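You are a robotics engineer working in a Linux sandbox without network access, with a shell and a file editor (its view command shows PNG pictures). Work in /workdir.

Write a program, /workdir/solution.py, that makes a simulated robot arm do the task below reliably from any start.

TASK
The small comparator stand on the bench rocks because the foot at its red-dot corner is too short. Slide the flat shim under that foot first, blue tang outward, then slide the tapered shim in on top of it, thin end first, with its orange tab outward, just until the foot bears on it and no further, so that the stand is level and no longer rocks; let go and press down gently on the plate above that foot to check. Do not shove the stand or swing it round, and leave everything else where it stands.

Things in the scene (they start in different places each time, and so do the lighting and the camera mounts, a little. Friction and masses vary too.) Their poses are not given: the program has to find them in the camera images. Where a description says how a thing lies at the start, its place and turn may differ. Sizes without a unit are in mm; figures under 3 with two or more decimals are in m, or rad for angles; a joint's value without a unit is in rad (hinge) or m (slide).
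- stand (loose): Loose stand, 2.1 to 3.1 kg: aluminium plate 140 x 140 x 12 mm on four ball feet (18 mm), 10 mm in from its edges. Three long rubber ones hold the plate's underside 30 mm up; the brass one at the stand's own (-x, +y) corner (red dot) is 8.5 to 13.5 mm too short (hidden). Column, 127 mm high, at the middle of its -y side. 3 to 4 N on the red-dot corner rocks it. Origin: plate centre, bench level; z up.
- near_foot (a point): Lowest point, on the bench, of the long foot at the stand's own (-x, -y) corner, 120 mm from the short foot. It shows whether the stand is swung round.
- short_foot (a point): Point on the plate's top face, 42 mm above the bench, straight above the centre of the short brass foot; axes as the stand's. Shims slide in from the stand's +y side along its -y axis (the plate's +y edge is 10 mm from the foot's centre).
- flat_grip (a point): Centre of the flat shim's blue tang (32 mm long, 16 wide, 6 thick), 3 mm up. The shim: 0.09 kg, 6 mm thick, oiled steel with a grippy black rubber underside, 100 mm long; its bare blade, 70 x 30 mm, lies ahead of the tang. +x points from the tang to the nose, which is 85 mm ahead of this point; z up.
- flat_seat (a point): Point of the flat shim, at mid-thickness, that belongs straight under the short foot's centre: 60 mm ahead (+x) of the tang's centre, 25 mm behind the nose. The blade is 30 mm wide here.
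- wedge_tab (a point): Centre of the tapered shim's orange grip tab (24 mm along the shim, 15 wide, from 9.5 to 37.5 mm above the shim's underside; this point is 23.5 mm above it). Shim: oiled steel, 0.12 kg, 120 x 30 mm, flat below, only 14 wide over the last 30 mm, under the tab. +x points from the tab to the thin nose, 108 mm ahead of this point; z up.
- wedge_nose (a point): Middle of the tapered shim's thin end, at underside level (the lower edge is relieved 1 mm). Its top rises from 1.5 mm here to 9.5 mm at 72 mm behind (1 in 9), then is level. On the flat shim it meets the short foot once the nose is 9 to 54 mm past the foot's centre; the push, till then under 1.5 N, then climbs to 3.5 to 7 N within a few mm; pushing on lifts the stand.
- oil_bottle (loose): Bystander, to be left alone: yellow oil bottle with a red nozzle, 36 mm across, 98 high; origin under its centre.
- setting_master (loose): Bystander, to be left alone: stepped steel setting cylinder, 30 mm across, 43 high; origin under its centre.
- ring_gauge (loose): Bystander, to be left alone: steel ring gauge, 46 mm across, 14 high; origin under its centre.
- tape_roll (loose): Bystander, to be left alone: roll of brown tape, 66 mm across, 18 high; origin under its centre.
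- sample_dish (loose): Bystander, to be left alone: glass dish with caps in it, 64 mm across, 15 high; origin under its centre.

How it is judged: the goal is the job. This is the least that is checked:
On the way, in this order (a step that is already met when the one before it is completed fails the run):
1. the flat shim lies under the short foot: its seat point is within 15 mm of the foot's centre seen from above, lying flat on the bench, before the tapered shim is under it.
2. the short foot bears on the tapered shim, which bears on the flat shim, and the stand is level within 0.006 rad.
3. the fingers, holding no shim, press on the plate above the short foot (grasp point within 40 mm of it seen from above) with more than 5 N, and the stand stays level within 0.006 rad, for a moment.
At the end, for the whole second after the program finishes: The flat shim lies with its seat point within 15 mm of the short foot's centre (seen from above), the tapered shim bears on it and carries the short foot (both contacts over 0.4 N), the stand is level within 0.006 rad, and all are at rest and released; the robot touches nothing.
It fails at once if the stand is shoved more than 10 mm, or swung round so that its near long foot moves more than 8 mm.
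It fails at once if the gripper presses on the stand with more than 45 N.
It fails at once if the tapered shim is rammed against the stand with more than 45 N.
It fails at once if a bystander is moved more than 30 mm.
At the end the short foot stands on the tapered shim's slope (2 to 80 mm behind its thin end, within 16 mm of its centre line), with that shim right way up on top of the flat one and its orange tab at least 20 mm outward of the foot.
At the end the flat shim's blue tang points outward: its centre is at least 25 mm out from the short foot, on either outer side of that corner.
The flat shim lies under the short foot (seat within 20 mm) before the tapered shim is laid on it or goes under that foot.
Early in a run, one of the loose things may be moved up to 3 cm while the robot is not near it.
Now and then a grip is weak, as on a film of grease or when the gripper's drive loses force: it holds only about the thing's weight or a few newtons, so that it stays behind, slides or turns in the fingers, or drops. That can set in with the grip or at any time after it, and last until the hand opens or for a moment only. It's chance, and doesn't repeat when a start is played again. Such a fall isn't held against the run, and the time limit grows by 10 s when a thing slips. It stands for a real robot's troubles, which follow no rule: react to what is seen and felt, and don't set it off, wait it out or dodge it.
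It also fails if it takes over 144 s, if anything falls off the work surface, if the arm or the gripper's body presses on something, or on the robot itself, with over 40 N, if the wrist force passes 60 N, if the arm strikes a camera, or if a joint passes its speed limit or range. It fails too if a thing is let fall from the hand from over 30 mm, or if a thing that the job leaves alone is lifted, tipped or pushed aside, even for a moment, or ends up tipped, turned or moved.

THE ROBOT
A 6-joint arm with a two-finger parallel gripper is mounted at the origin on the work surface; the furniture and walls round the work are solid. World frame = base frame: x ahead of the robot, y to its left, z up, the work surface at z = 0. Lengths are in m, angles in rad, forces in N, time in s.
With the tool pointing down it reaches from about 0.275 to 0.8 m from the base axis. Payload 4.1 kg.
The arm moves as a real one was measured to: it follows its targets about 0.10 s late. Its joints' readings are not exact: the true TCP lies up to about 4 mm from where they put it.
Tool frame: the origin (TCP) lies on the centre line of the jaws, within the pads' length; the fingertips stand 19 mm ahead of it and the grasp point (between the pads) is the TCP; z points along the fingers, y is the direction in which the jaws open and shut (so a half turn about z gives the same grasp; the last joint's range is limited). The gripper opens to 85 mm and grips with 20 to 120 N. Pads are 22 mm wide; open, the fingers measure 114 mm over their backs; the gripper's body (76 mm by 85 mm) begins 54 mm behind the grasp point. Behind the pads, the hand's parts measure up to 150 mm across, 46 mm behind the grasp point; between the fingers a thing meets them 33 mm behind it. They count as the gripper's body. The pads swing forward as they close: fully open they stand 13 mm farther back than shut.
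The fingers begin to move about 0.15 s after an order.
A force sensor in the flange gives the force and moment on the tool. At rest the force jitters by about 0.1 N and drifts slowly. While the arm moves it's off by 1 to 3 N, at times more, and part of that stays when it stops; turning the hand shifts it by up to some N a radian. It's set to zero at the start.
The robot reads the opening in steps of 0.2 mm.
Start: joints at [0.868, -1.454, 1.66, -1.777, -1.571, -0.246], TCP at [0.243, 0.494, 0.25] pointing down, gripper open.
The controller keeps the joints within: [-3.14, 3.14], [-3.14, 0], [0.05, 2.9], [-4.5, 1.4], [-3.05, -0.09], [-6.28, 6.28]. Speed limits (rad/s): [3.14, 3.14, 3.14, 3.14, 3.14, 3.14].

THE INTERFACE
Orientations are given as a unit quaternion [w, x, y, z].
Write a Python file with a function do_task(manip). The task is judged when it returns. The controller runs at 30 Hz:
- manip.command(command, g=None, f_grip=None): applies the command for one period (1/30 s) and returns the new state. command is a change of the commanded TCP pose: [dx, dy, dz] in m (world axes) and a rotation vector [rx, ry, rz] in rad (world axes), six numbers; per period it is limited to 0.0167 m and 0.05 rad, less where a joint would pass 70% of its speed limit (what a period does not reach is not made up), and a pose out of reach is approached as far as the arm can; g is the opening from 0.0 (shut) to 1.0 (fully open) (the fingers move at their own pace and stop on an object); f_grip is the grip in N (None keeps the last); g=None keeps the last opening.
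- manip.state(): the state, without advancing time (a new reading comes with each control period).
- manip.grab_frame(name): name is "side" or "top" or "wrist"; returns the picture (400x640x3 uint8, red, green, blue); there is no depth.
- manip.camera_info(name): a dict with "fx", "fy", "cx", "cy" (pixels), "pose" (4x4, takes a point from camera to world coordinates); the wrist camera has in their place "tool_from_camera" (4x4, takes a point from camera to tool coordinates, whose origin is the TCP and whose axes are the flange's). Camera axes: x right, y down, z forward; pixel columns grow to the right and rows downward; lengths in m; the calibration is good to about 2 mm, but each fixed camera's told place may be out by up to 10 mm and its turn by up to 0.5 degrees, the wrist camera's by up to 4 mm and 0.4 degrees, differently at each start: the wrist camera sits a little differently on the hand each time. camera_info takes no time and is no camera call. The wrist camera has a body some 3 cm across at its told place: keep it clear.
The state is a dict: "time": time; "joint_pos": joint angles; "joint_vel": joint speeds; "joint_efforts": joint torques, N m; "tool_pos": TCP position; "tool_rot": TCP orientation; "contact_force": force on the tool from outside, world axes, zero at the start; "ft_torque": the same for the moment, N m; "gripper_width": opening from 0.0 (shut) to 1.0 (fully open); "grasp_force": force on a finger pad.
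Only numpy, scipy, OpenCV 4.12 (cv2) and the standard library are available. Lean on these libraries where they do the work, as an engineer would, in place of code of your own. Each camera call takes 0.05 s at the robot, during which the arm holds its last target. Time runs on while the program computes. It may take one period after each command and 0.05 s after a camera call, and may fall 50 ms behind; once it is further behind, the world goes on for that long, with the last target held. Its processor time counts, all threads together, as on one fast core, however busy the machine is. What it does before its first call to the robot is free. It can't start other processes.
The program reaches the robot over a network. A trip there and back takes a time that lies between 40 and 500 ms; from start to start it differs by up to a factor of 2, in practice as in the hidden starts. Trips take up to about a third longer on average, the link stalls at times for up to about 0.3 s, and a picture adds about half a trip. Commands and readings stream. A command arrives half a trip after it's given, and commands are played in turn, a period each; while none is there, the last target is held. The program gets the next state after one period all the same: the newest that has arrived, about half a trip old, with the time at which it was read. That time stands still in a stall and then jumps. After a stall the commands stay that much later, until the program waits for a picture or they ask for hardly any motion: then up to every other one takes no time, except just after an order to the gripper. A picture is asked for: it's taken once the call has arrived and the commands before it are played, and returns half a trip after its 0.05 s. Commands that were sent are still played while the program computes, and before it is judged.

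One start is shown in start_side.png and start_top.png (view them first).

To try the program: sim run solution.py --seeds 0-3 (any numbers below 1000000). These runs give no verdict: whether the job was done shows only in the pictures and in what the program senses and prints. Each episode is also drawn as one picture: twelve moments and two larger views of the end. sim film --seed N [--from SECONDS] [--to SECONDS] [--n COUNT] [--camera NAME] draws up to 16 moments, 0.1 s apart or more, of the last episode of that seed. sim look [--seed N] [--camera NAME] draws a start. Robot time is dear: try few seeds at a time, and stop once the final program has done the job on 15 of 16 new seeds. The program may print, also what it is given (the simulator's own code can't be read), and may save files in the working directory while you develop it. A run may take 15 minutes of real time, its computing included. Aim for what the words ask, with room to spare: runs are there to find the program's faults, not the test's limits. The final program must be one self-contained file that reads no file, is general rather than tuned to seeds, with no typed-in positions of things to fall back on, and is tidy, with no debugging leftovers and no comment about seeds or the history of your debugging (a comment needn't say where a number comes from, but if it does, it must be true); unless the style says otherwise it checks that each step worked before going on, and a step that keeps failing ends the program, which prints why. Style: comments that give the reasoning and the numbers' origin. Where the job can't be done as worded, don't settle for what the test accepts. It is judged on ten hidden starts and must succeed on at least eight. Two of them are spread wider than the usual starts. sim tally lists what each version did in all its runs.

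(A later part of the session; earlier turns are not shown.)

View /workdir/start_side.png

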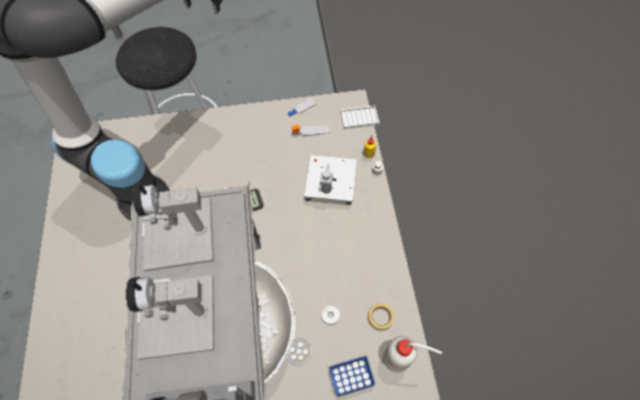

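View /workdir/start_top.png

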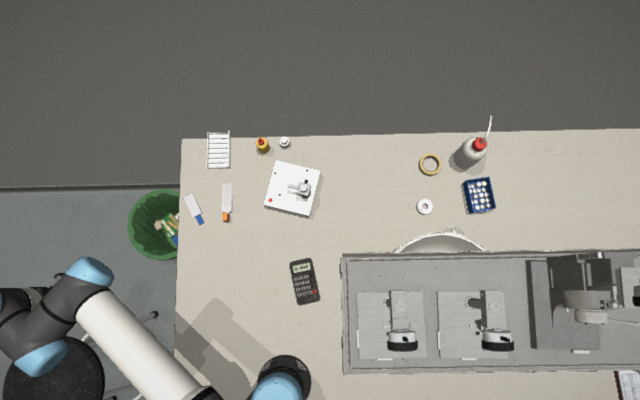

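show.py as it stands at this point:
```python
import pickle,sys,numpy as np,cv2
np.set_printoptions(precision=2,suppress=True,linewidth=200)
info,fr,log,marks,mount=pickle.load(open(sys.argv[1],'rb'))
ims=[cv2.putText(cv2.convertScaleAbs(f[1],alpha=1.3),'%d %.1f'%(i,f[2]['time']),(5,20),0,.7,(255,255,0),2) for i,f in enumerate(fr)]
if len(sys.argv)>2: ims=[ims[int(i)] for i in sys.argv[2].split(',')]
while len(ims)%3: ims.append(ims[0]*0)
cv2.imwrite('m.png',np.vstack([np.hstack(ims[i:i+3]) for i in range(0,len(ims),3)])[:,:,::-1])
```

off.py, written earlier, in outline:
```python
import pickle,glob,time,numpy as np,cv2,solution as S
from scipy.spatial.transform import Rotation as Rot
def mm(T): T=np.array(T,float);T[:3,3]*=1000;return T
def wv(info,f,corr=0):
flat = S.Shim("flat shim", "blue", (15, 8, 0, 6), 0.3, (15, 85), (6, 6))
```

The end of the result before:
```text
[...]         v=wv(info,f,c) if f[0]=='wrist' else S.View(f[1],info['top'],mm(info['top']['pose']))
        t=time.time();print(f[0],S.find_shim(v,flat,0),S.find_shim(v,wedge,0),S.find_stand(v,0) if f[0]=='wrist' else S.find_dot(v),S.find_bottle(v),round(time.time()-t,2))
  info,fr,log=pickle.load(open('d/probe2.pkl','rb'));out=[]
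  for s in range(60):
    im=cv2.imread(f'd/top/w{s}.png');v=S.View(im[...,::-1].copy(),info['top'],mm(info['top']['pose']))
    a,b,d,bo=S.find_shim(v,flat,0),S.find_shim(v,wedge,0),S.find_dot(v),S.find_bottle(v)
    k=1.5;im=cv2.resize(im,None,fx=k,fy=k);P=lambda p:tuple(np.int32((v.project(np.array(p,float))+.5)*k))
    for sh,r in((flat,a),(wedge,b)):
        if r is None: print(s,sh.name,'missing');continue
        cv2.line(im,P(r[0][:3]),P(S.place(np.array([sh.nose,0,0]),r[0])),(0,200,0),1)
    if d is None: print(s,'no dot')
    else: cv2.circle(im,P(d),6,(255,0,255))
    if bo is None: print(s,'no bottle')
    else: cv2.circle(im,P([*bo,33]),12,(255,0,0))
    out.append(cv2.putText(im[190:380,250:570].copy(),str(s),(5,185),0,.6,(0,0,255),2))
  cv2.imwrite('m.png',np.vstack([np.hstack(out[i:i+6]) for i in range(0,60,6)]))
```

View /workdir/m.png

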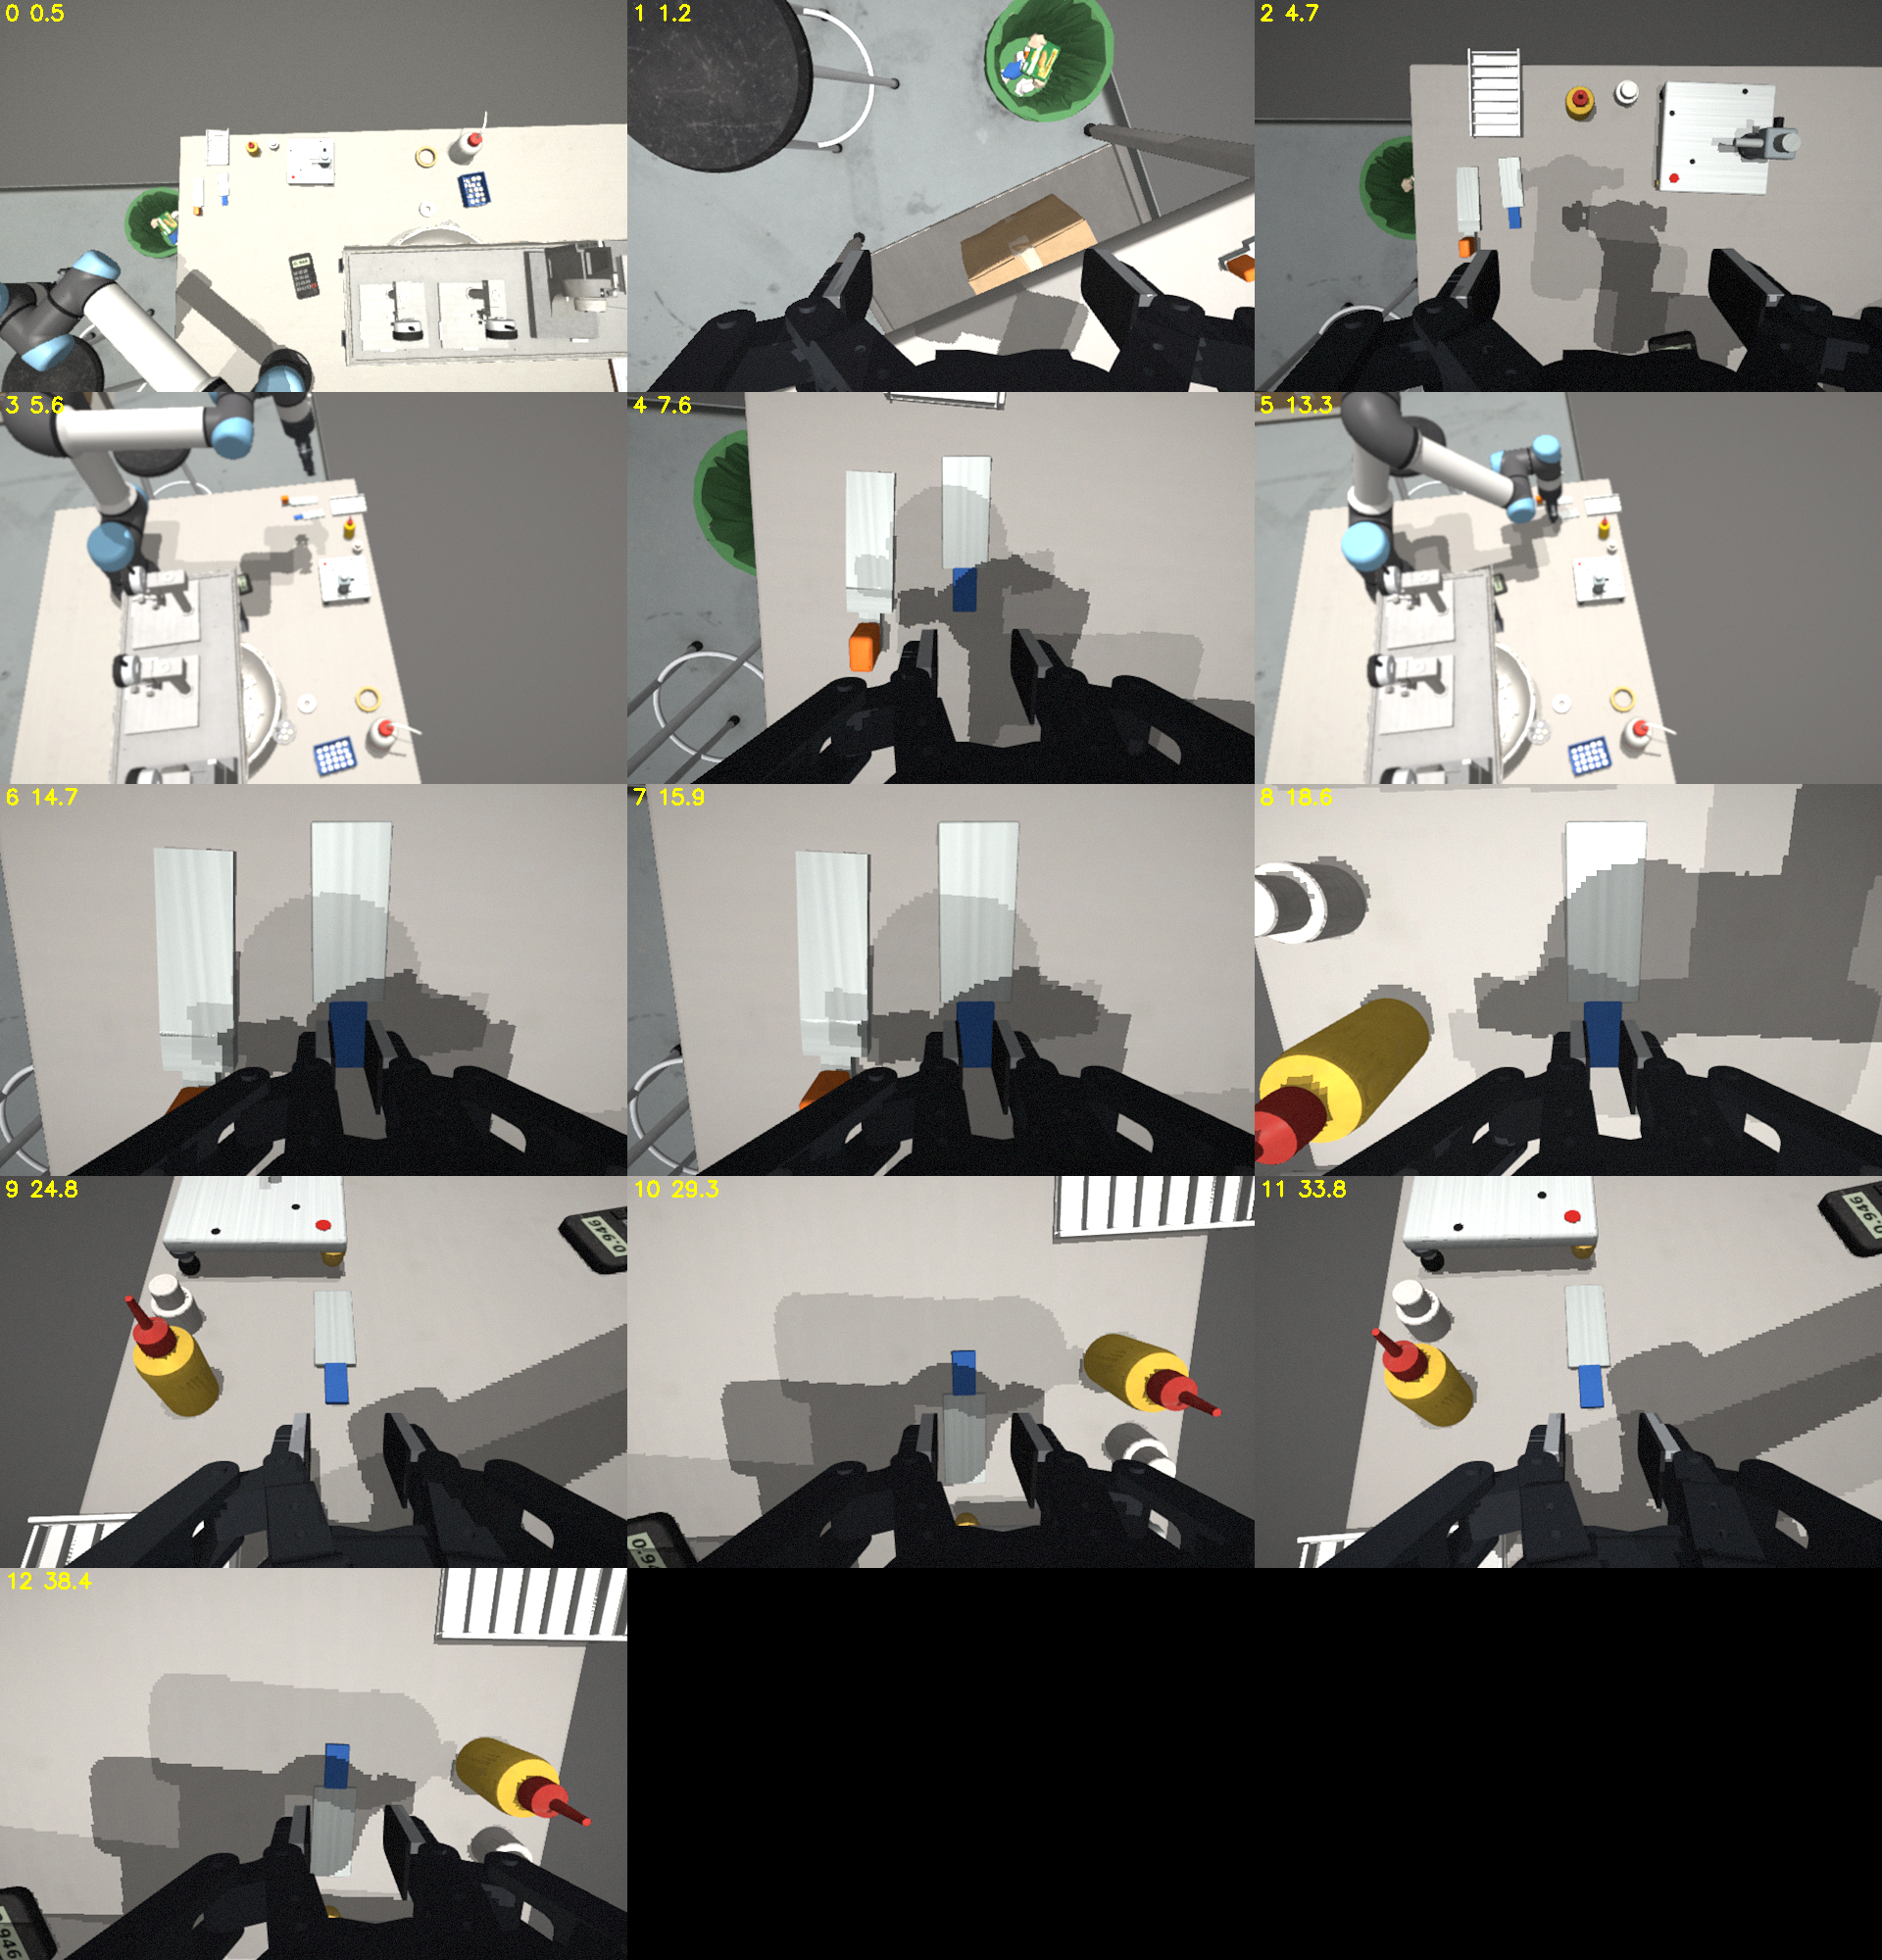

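```bash
cd /workdir && python3 show.py d/r_24039.pkl 13,14,15,16,17,18,19,20,21,22,23,24; cp m.png m3.png; python3 show.py d/r_22643.pkl 0,2,3,4,5,9; python3 - <<'E'
from off import *
for fn in ['d/r_24039.pkl']:
    inf,fr,log,marks,mount=pickle.load(open(fn,'rb'))
    print(marks)
    for i,f in enumerate(fr):
        if f[0]=='wrist' and f[2]['gripper_width']<.3:
            v=wv(inf,f);print(i,round(f[2]['time'],1),S.handle_rows(v,flat),S.handle_rows(v,wedge),f[2]['gripper_width']*85,f[2]['grasp_force'],f[3]['pose'])
E
```

View /workdir/m3.png

View /workdir/m.png

```text
[(87, 'lane swung 0 deg, leans 10, 0 and 20 deg, room 20 mm'), (536, 'flat shim put down by the lane'), (926, 'flat shim seated: +1.8 mm along, 0.1 mm aside'), (1037, 'the wedge has slipped'), (1109, 'flat shim seated: +1.7 mm along, 0.2 mm aside'), (1219, 'the wedge has slipped'), (1291, 'flat shim seated: +1.8 mm along, 0.0 mm aside'), (1701, 'wedge laid: nose 6.0 mm in, 0.6 mm aside'), (1877, 'the foot bears: nose 20.4 mm in, push 1.6 N'), (2078, 'pressed with 8.7 N, and the corner gave 0.55 mm'), (2120, 'done: nose 18.2 mm in, 0.6 mm aside')]
6 13.7 [227.   292.15] None 14.137470725995316 39.95478808879852 [392.98 229.13  21.68   0.58   0.  ]
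7 14.7 [226.   292.08] None 14.137470725995316 39.43422317504883 [392.98 229.13  35.68   0.58   0.  ]
8 18.9 [226. 292.] None 14.137470725995316 39.436200857162476 [497.49  43.82  35.68  -1.24   0.  ]
10 31.4 [232.   301.31] None 14.137470725995316 39.2933464050293 [497.8   42.89  22.67  -1.24   0.17]
13 42.4 None [244. 327.] 14.34847775175644 33.12772035598755 [530.51 152.71  28.75  -0.03   0.  ]
14 43.4 None [245. 325.] 14.34847775175644 42.08763241767883 [530.51 152.71  42.75  -0.03   0.  ]
17 50.7 None [244. 327.] 14.34847775175644 40.051648020744324 [528.84 153.32  28.75  -0.03   0.  ]
18 51.7 None [241.38 322.  ] 14.137470725995316 46.10789358615875 [528.84 153.32  42.75  -0.03   0.  ]
21 59.0 None [244. 327.] 14.34847775175644 40.00149965286255 [529.05 154.39  28.75  -0.05   0.  ]
22 60.0 None [244. 327.] 14.34847775175644 39.7244918346405 [529.05 154.39  42.75  -0.05   0.  ]
23 62.2 None [244. 327.] 14.34847775175644 39.70106363296509 [492.53  62.61  48.75  -1.24   0.  ]
```

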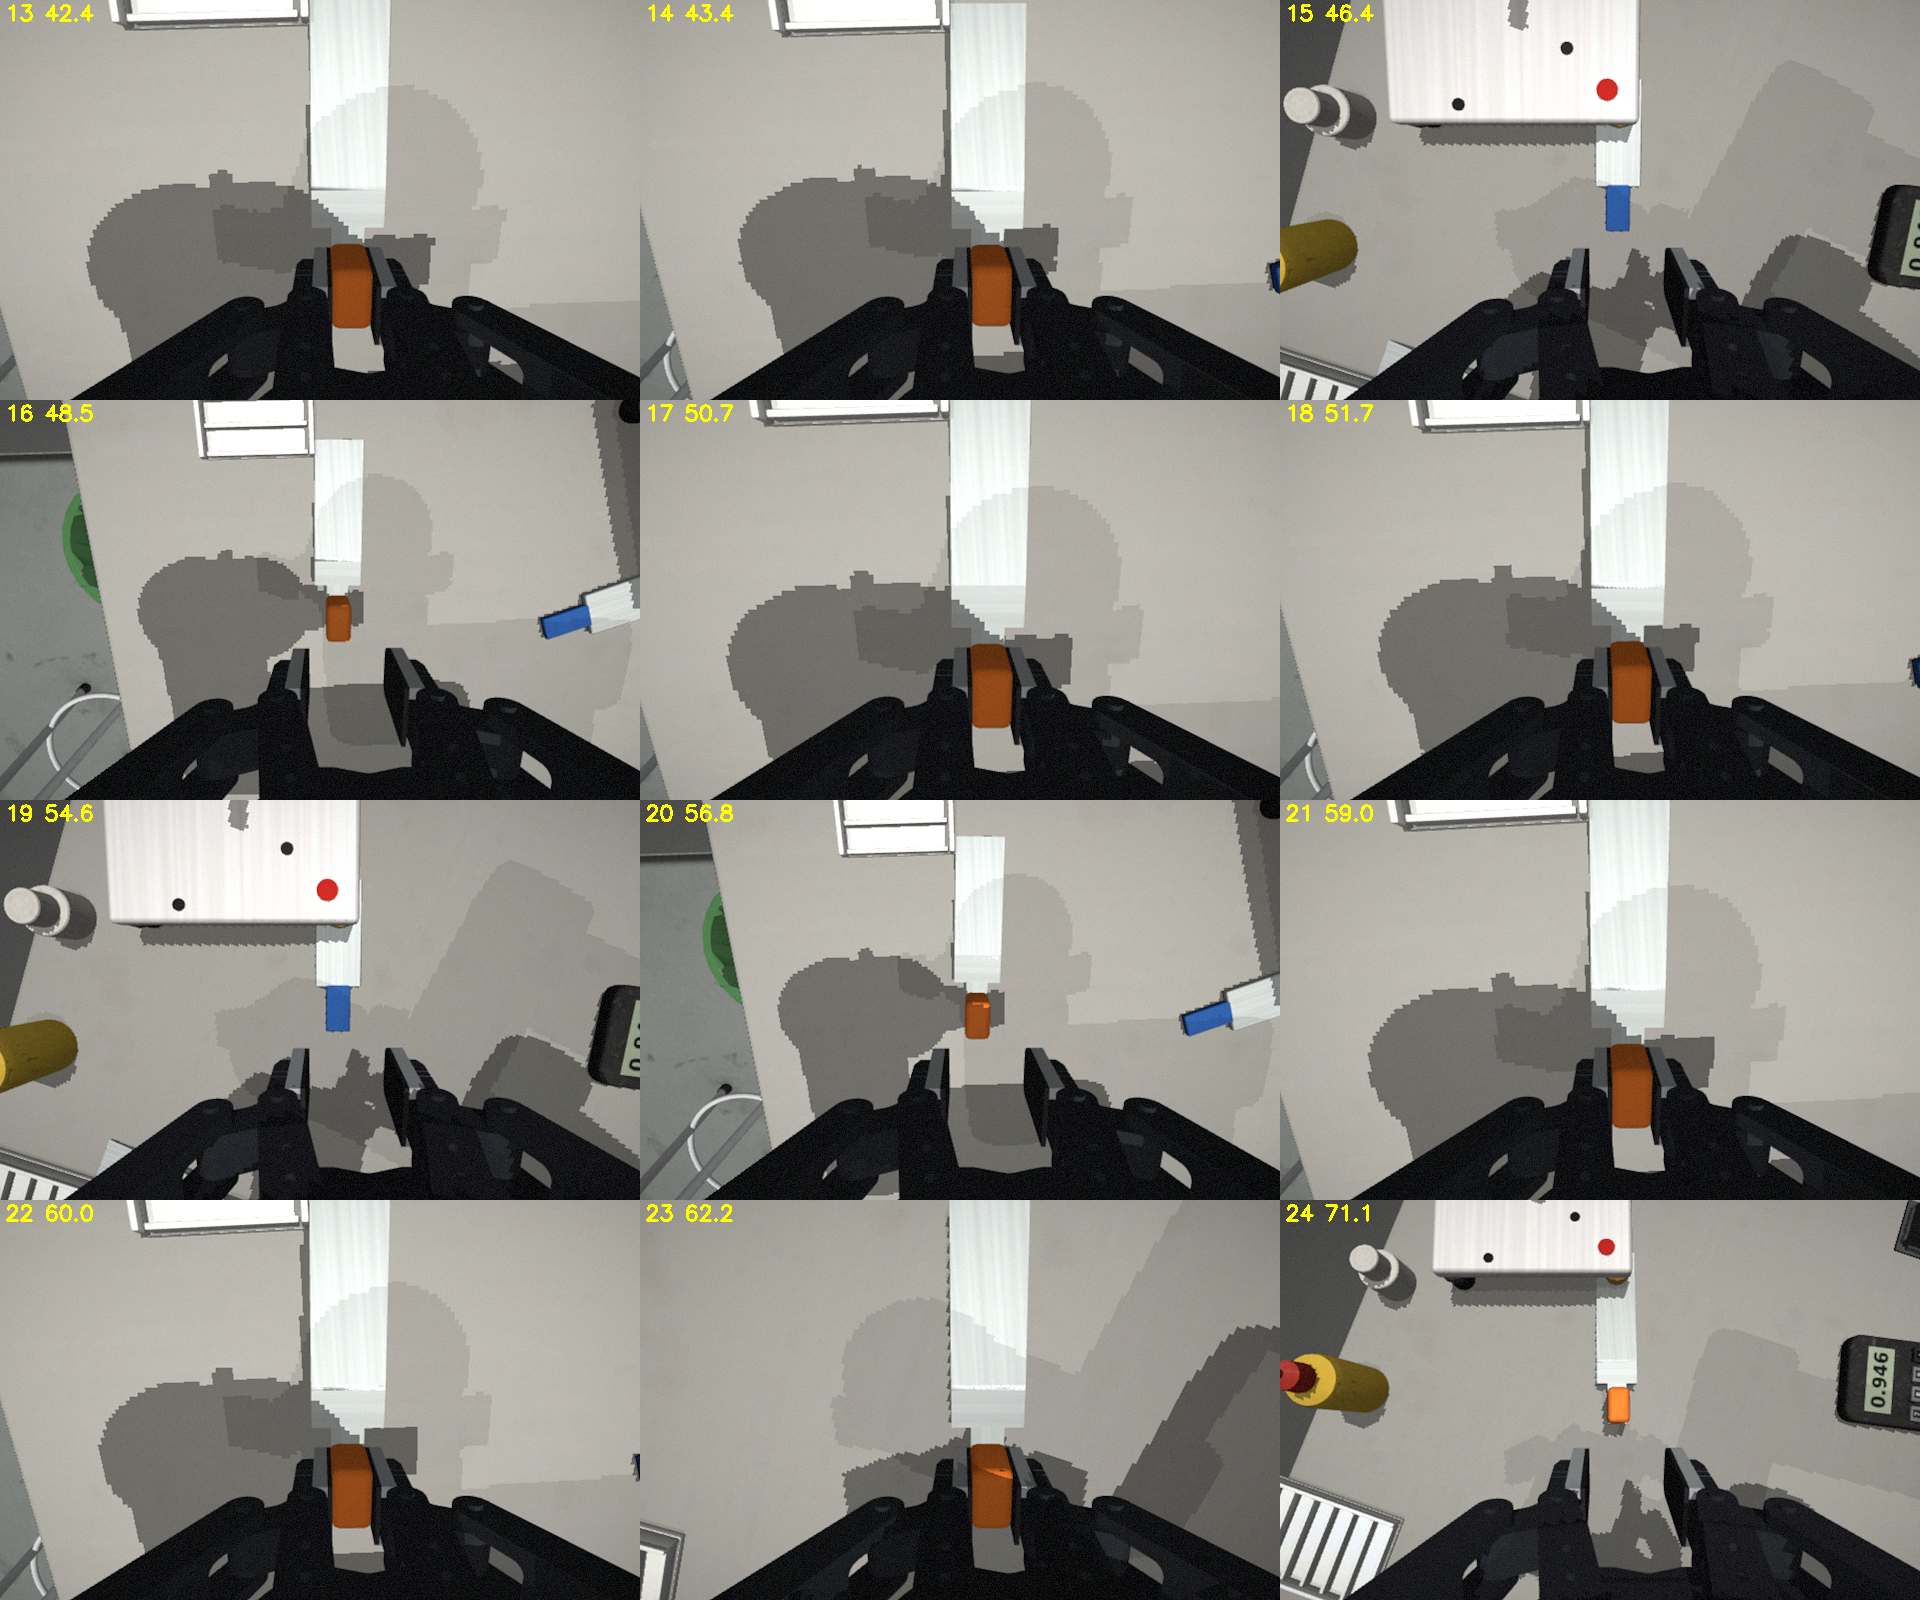

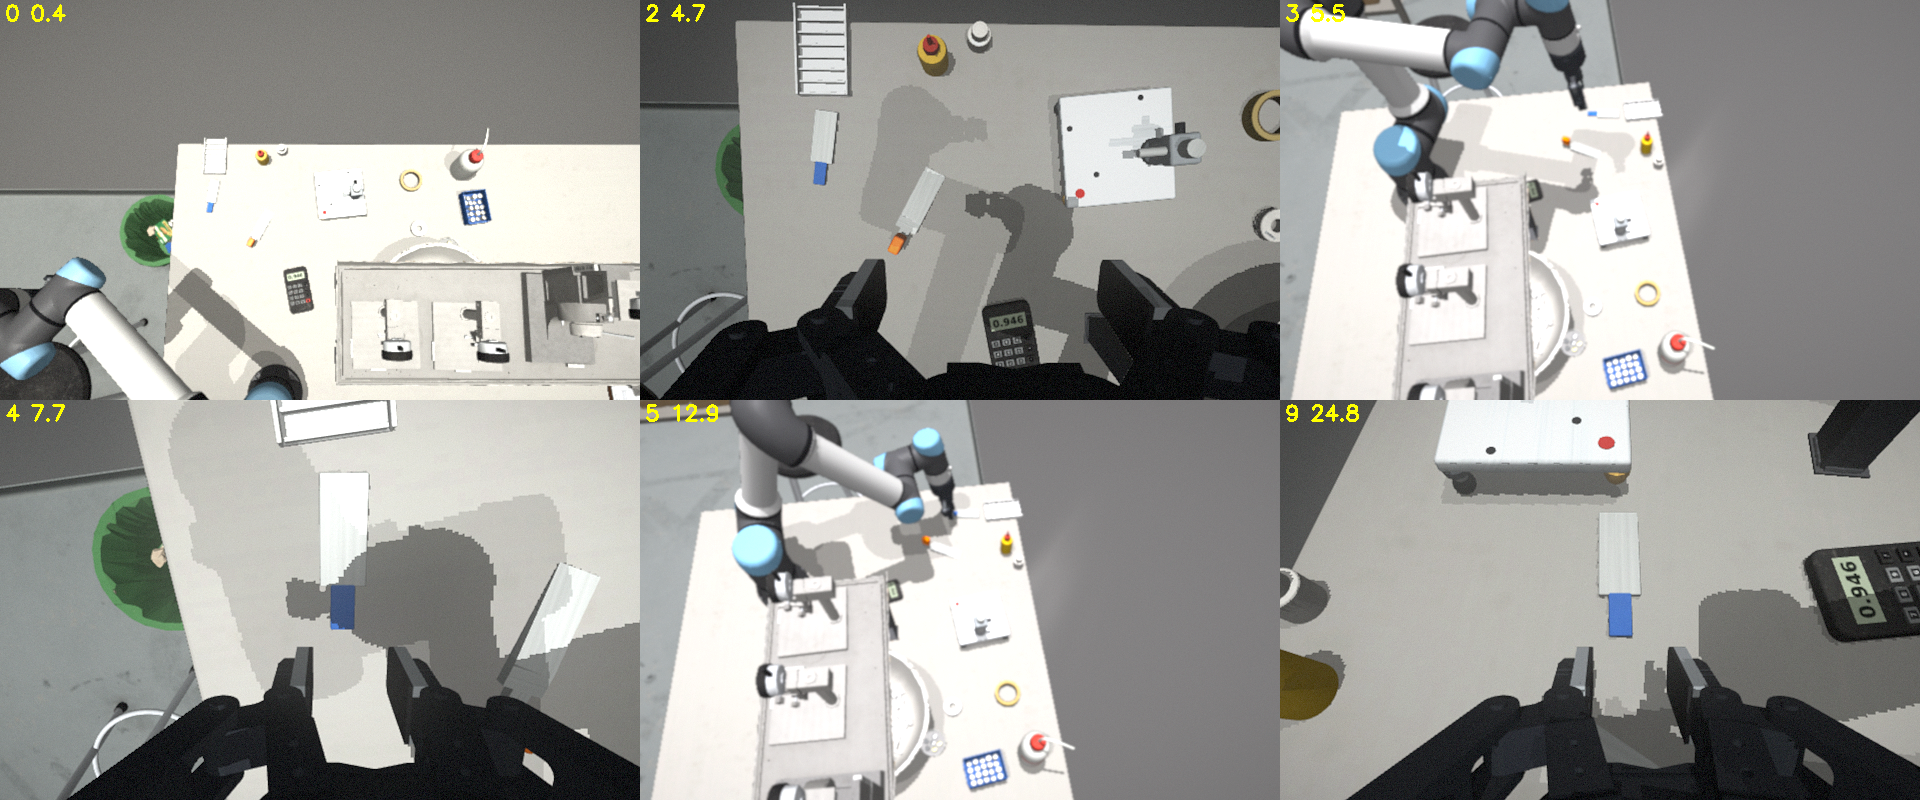

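```bash
cd /workdir && cat mock.py | head -60; python3 - <<'E'
from off import *
inf,fr,log,marks,mount=pickle.load(open('d/r_22643.pkl','rb'));print(marks)
def sub(view,shim):
    r=S.handle_rows(view,shim)
    if r is None: return None
    b=max([b for b in view.blobs(view.mask(shim.colour), 300) if abs(b.centre[0] - 350) < 45 and b.centre[1] > 200],key=lambda b:b.area)
    c=int(b.centre[0]); im=view.image[:,c-6:c+7].astype(float).mean(1); ch=(im[:,0]-im[:,2])/(im[:,0]+im[:,2]+1)
    o=[]
    for row,d in zip(np.rint(r).astype(int),(1,-1)):
        rows=row+d*np.arange(-4,5); p=ch[np.clip(rows,0,399)]; f=np.clip((p-p[:2].mean())/(p[-2:].mean()-p[:2].mean()),0,1); o.append(row+d*(4.5-f.sum()))
    return np.array(o)
import os
for fn in sorted(glob.glob('d/r_*.pkl'),key=os.path.getmtime)[-14:]:
    inf,fr,log,marks,mount=pickle.load(open(fn,'rb'));prev=None
    for i,f in enumerate(fr):
        if f[0]=='wrist' and .1<f[2]['gripper_width']<.3:
            v=wv(inf,f)
            for sh in(flat,wedge):
                r=S.handle_rows(v,sh)
                if r is not None:
                    s=sub(v,sh)
                    if prev is None: prev=(r,s)
                    else: print(fn[4:9],i,sh.name,r-prev[0],s-prev[1])
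        elif f[0]=='wrist': prev=None
E
```

```text
# planner-only dry run over the surveyed layouts: no physics, no robot time
from plan import *
import io,contextlib
class R(S.Robot):
    def step(s,p): s.pose=p;s.n+=1;s.trace.append((p,s.gap));s.state=dict(s.state,tool_pos=p[:3]/1000,time=s.n/30,gripper_width=max(s.gap,14)/85);s.history.append(s.state)
    def touch_down(s,d,f=0): s.hold(2.5);return s.job.expect
class J(S.Job):
    def look_at(s,shim,z,lean,with_stand=False):
        s.robot.gap=S.JAW_GAP;s.travel(s.viewpoint(shim,lean,with_stand));s.robot.hold(.9);shim.pose[2]=z;return .2
    def take(s,shim,lean):
        g=shim.grip(shim.pose,lean);s.robot.gap=S.JAW_GAP;s.travel(S.raised(g,40));s.robot.move(g);s.robot.hold(1.5+3*(shim is s.flat));s.robot.gap=0;s.out.append('take %s %.0f room %.0f'%(shim.name[0],lean/S.DEG,s.grip_room(shim,[shim.pose],lean)[0]));return 1
    def slipped(s,shim,r): s.robot.hold(.9);s.follow(shim);return False
    def carry(s,shim,spot,lean): s.expect=shim.grip(spot,lean)[2];return S.Job.carry(s,shim,spot,lean)
    def travel(s,goal,shim=None):
        k=len(s.robot.trace);z=s.robot.pose[2];S.Job.travel(s,goal,shim);P=np.array([t[0] for t in s.robot.trace[k:]])
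        if len(P)==0: return
        r=S.clearance(P,max(14,s.robot.gap),s.things(shim),None if shim is None else shim.held(goal[4])).min()
        if shim is not None and P[:,2].max()-max(z,goal[2])>1: s.out.append('HIGH %.0f'%(P[:,2].max()-max(z,goal[2])))
        if r<2: s.out.append('tight %.0f %s %s'%(r,shim is not None,S.clearance(P[[0,-1]],max(14,s.robot.gap),s.things(shim),None if shim is None else shim.held(goal[4])).round()))
for s in (map(int,sys.argv[1:]) if len(sys.argv)>1 else range(60)):
    fc=S.find_clutter;S.find_clutter=lambda *a:[];j0,v,im=setup(s);S.find_clutter=fc
    j=J(M());r=j.robot=R(M());r.n=0;r.trace=[];r.job=j;j.out=[];j.stand,j.bottle=j0.stand,j0.bottle;j.flat.pose,j.wedge.pose=j0.flat.pose,j0.wedge.pose
    j.note_master(v,S.grid((300,-300),(720,300),4),.05);r.pose=j.overview=np.array([500,0,360,0,.17]);r.n=150
    t0=time.time()
    try:
        with contextlib.redirect_stdout(io.StringIO()):
            j.choose_lane();j.seat_flat();j.lay_wedge()
            for f in (j.drive_wedge,j.stands_firm):
                try: f(*([2.5] if f==j.drive_wedge else []))
                except S.Failure as e:
                    if 'free' in str(e): raise
                    if f==j.drive_wedge:
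                        j.wedge.pose=j.in_lane(54,6);r.pose=S.raised(S.advanced(j.pusher(j.wedge.pose,j.lane.push_lean),-6),35)
                    else: r.pose=S.raised(r.pose,38)
            j.look_at(j.wedge,6,j.lane.push_lean,True)
    except S.Failure as e: j.out.append('FAIL '+str(e))
    print(s,np.round(np.array(j.lane or [0])/S.DEG),'t %.0f cpu %.1f'%(r.n/30,time.time()-t0),'; '.join(j.out))
[(91, 'lane swung 0 deg, leans 30, 20 and 20 deg, room 14 mm'), (530, 'flat shim put down by the lane'), (556, 'lane swung -32 deg, leans 20, 10 and 20 deg, room 21 mm'), (1074, 'flat shim seated: +0.9 mm along, 0.7 mm aside'), (1526, 'wedge laid: nose 5.9 mm in, 0.3 mm aside'), (1852, 'the foot bears: nose 44.2 mm in, push 1.7 N'), (2051, 'pressed with 9.3 N, and the corner gave 0.61 mm'), (2091, 'done: nose 42.0 mm in, 0.2 mm aside')]
14651 5 flat shim [0.15 0.  ] [-0.    0.04]
14651 10 wedge [0. 0.] [-0.01  0.17]
15321 5 flat shim [-0.15 -1.  ] [ 0.03 -0.52]
15321 5 wedge [103.    69.23] [103.68  69.1 ]
15321 10 wedge [-1.   -0.77] [-0.25 -0.1 ]
16342 5 flat shim [0. 0.] [ 0.05 -0.07]
16342 6 flat shim [ 0.   -0.69] [ 0.02 -0.27]
16342 9 flat shim [ 0.   -0.08] [ 0.7  -0.23]
16342 10 flat shim [0. 0.] [ 0.71 -0.12]
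16342 14 wedge [0.   0.69] [0.04 0.32]
16342 15 wedge [ 0.   -0.31] [-0.25 -0.06]
17666 5 flat shim [0. 0.] [ 0.05 -0.04]
17666 6 flat shim [0. 0.] [0.   0.02]
17666 12 wedge [0. 0.] [ 0.07 -0.02]
17666 13 wedge [0. 0.] [0.01 0.03]
18812 5 flat shim [0. 0.] [-0.23 -0.05]
18812 6 flat shim [ 0.   -0.23] [-0.26 -0.24]
19774 5 flat shim [-0.38  0.08] [-0.14 -0.07]
19774 6 flat shim [-2.    1.15] [-1.79  0.83]
19774 9 flat shim [-0.69  0.  ] [-0.16 -0.04]
19774 10 flat shim [-0.46  0.  ] [-0.12 -0.01]
19774 14 wedge [0. 0.] [-0.01 -0.02]
19774 15 wedge [0. 0.] [0.01 0.11]
20774 5 flat shim [ 0.   -0.31] [-0.28 -0.14]
20774 6 flat shim [0.   0.62] [-0.27  0.09]
20774 9 flat shim [0.   0.08] [-0.24  0.02]
20774 10 flat shim [0.   0.08] [-0.23  0.05]
20774 14 wedge [0. 0.] [0.01 0.01]
20774 15 wedge [0.   0.31] [-0.01  0.02]
21423 7 flat shim [ 0.   -0.08] [-0.24 -0.01]
21423 8 flat shim [ 0.   -0.85] [-0.24 -0.5 ]
21423 14 wedge [0.   0.31] [0.02 0.06]
21423 15 wedge [ 0.   -0.38] [-0.16 -0.58]
22643 7 flat shim [0. 0.] [-0.   -0.02]
22643 8 flat shim [-0.85  0.  ] [-0.32  0.03]
22643 11 flat shim [0. 0.] [-0.06  0.01]
22643 12 flat shim [0. 0.] [-0.06  0.  ]
22643 16 wedge [0.46 0.  ] [0.17 0.1 ]
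22643 17 wedge [-0.31 -1.  ] [ 0.06 -0.43]
23800 7 flat shim [0.   0.08] [-0.22 -0.01]
23800 8 flat shim [ 0.   -0.08] [-0.16 -0.51]
23800 14 wedge [0. 0.] [0.05 0.07]
23800 15 wedge [0. 0.] [ 0.   -0.09]
24039 7 flat shim [-1.   -0.08] [-0.31  0.03]
24039 8 flat shim [-1.   -0.15] [-0.62 -0.17]
24039 14 wedge [ 1. -2.] [ 0.81 -1.91]
24039 18 wedge [-2.62 -5.  ] [-2.49 -4.52]
24039 22 wedge [0. 0.] [-0.05 -0.1 ]
24039 23 wedge [0. 0.] [ 0.13 -0.1 ]
25409 7 flat shim [0. 0.] [-0.07 -0.01]
25409 8 flat shim [0. 0.] [-0.2  -0.35]
26044 7 flat shim [-1.  0.] [-0.29  0.04]
26044 8 flat shim [-1.  0.] [-0.28 -0.1 ]
26044 14 wedge [0.15 0.  ] [0.03 0.01]
26044 15 wedge [-0.08  0.  ] [ 0.02 -0.05]
```

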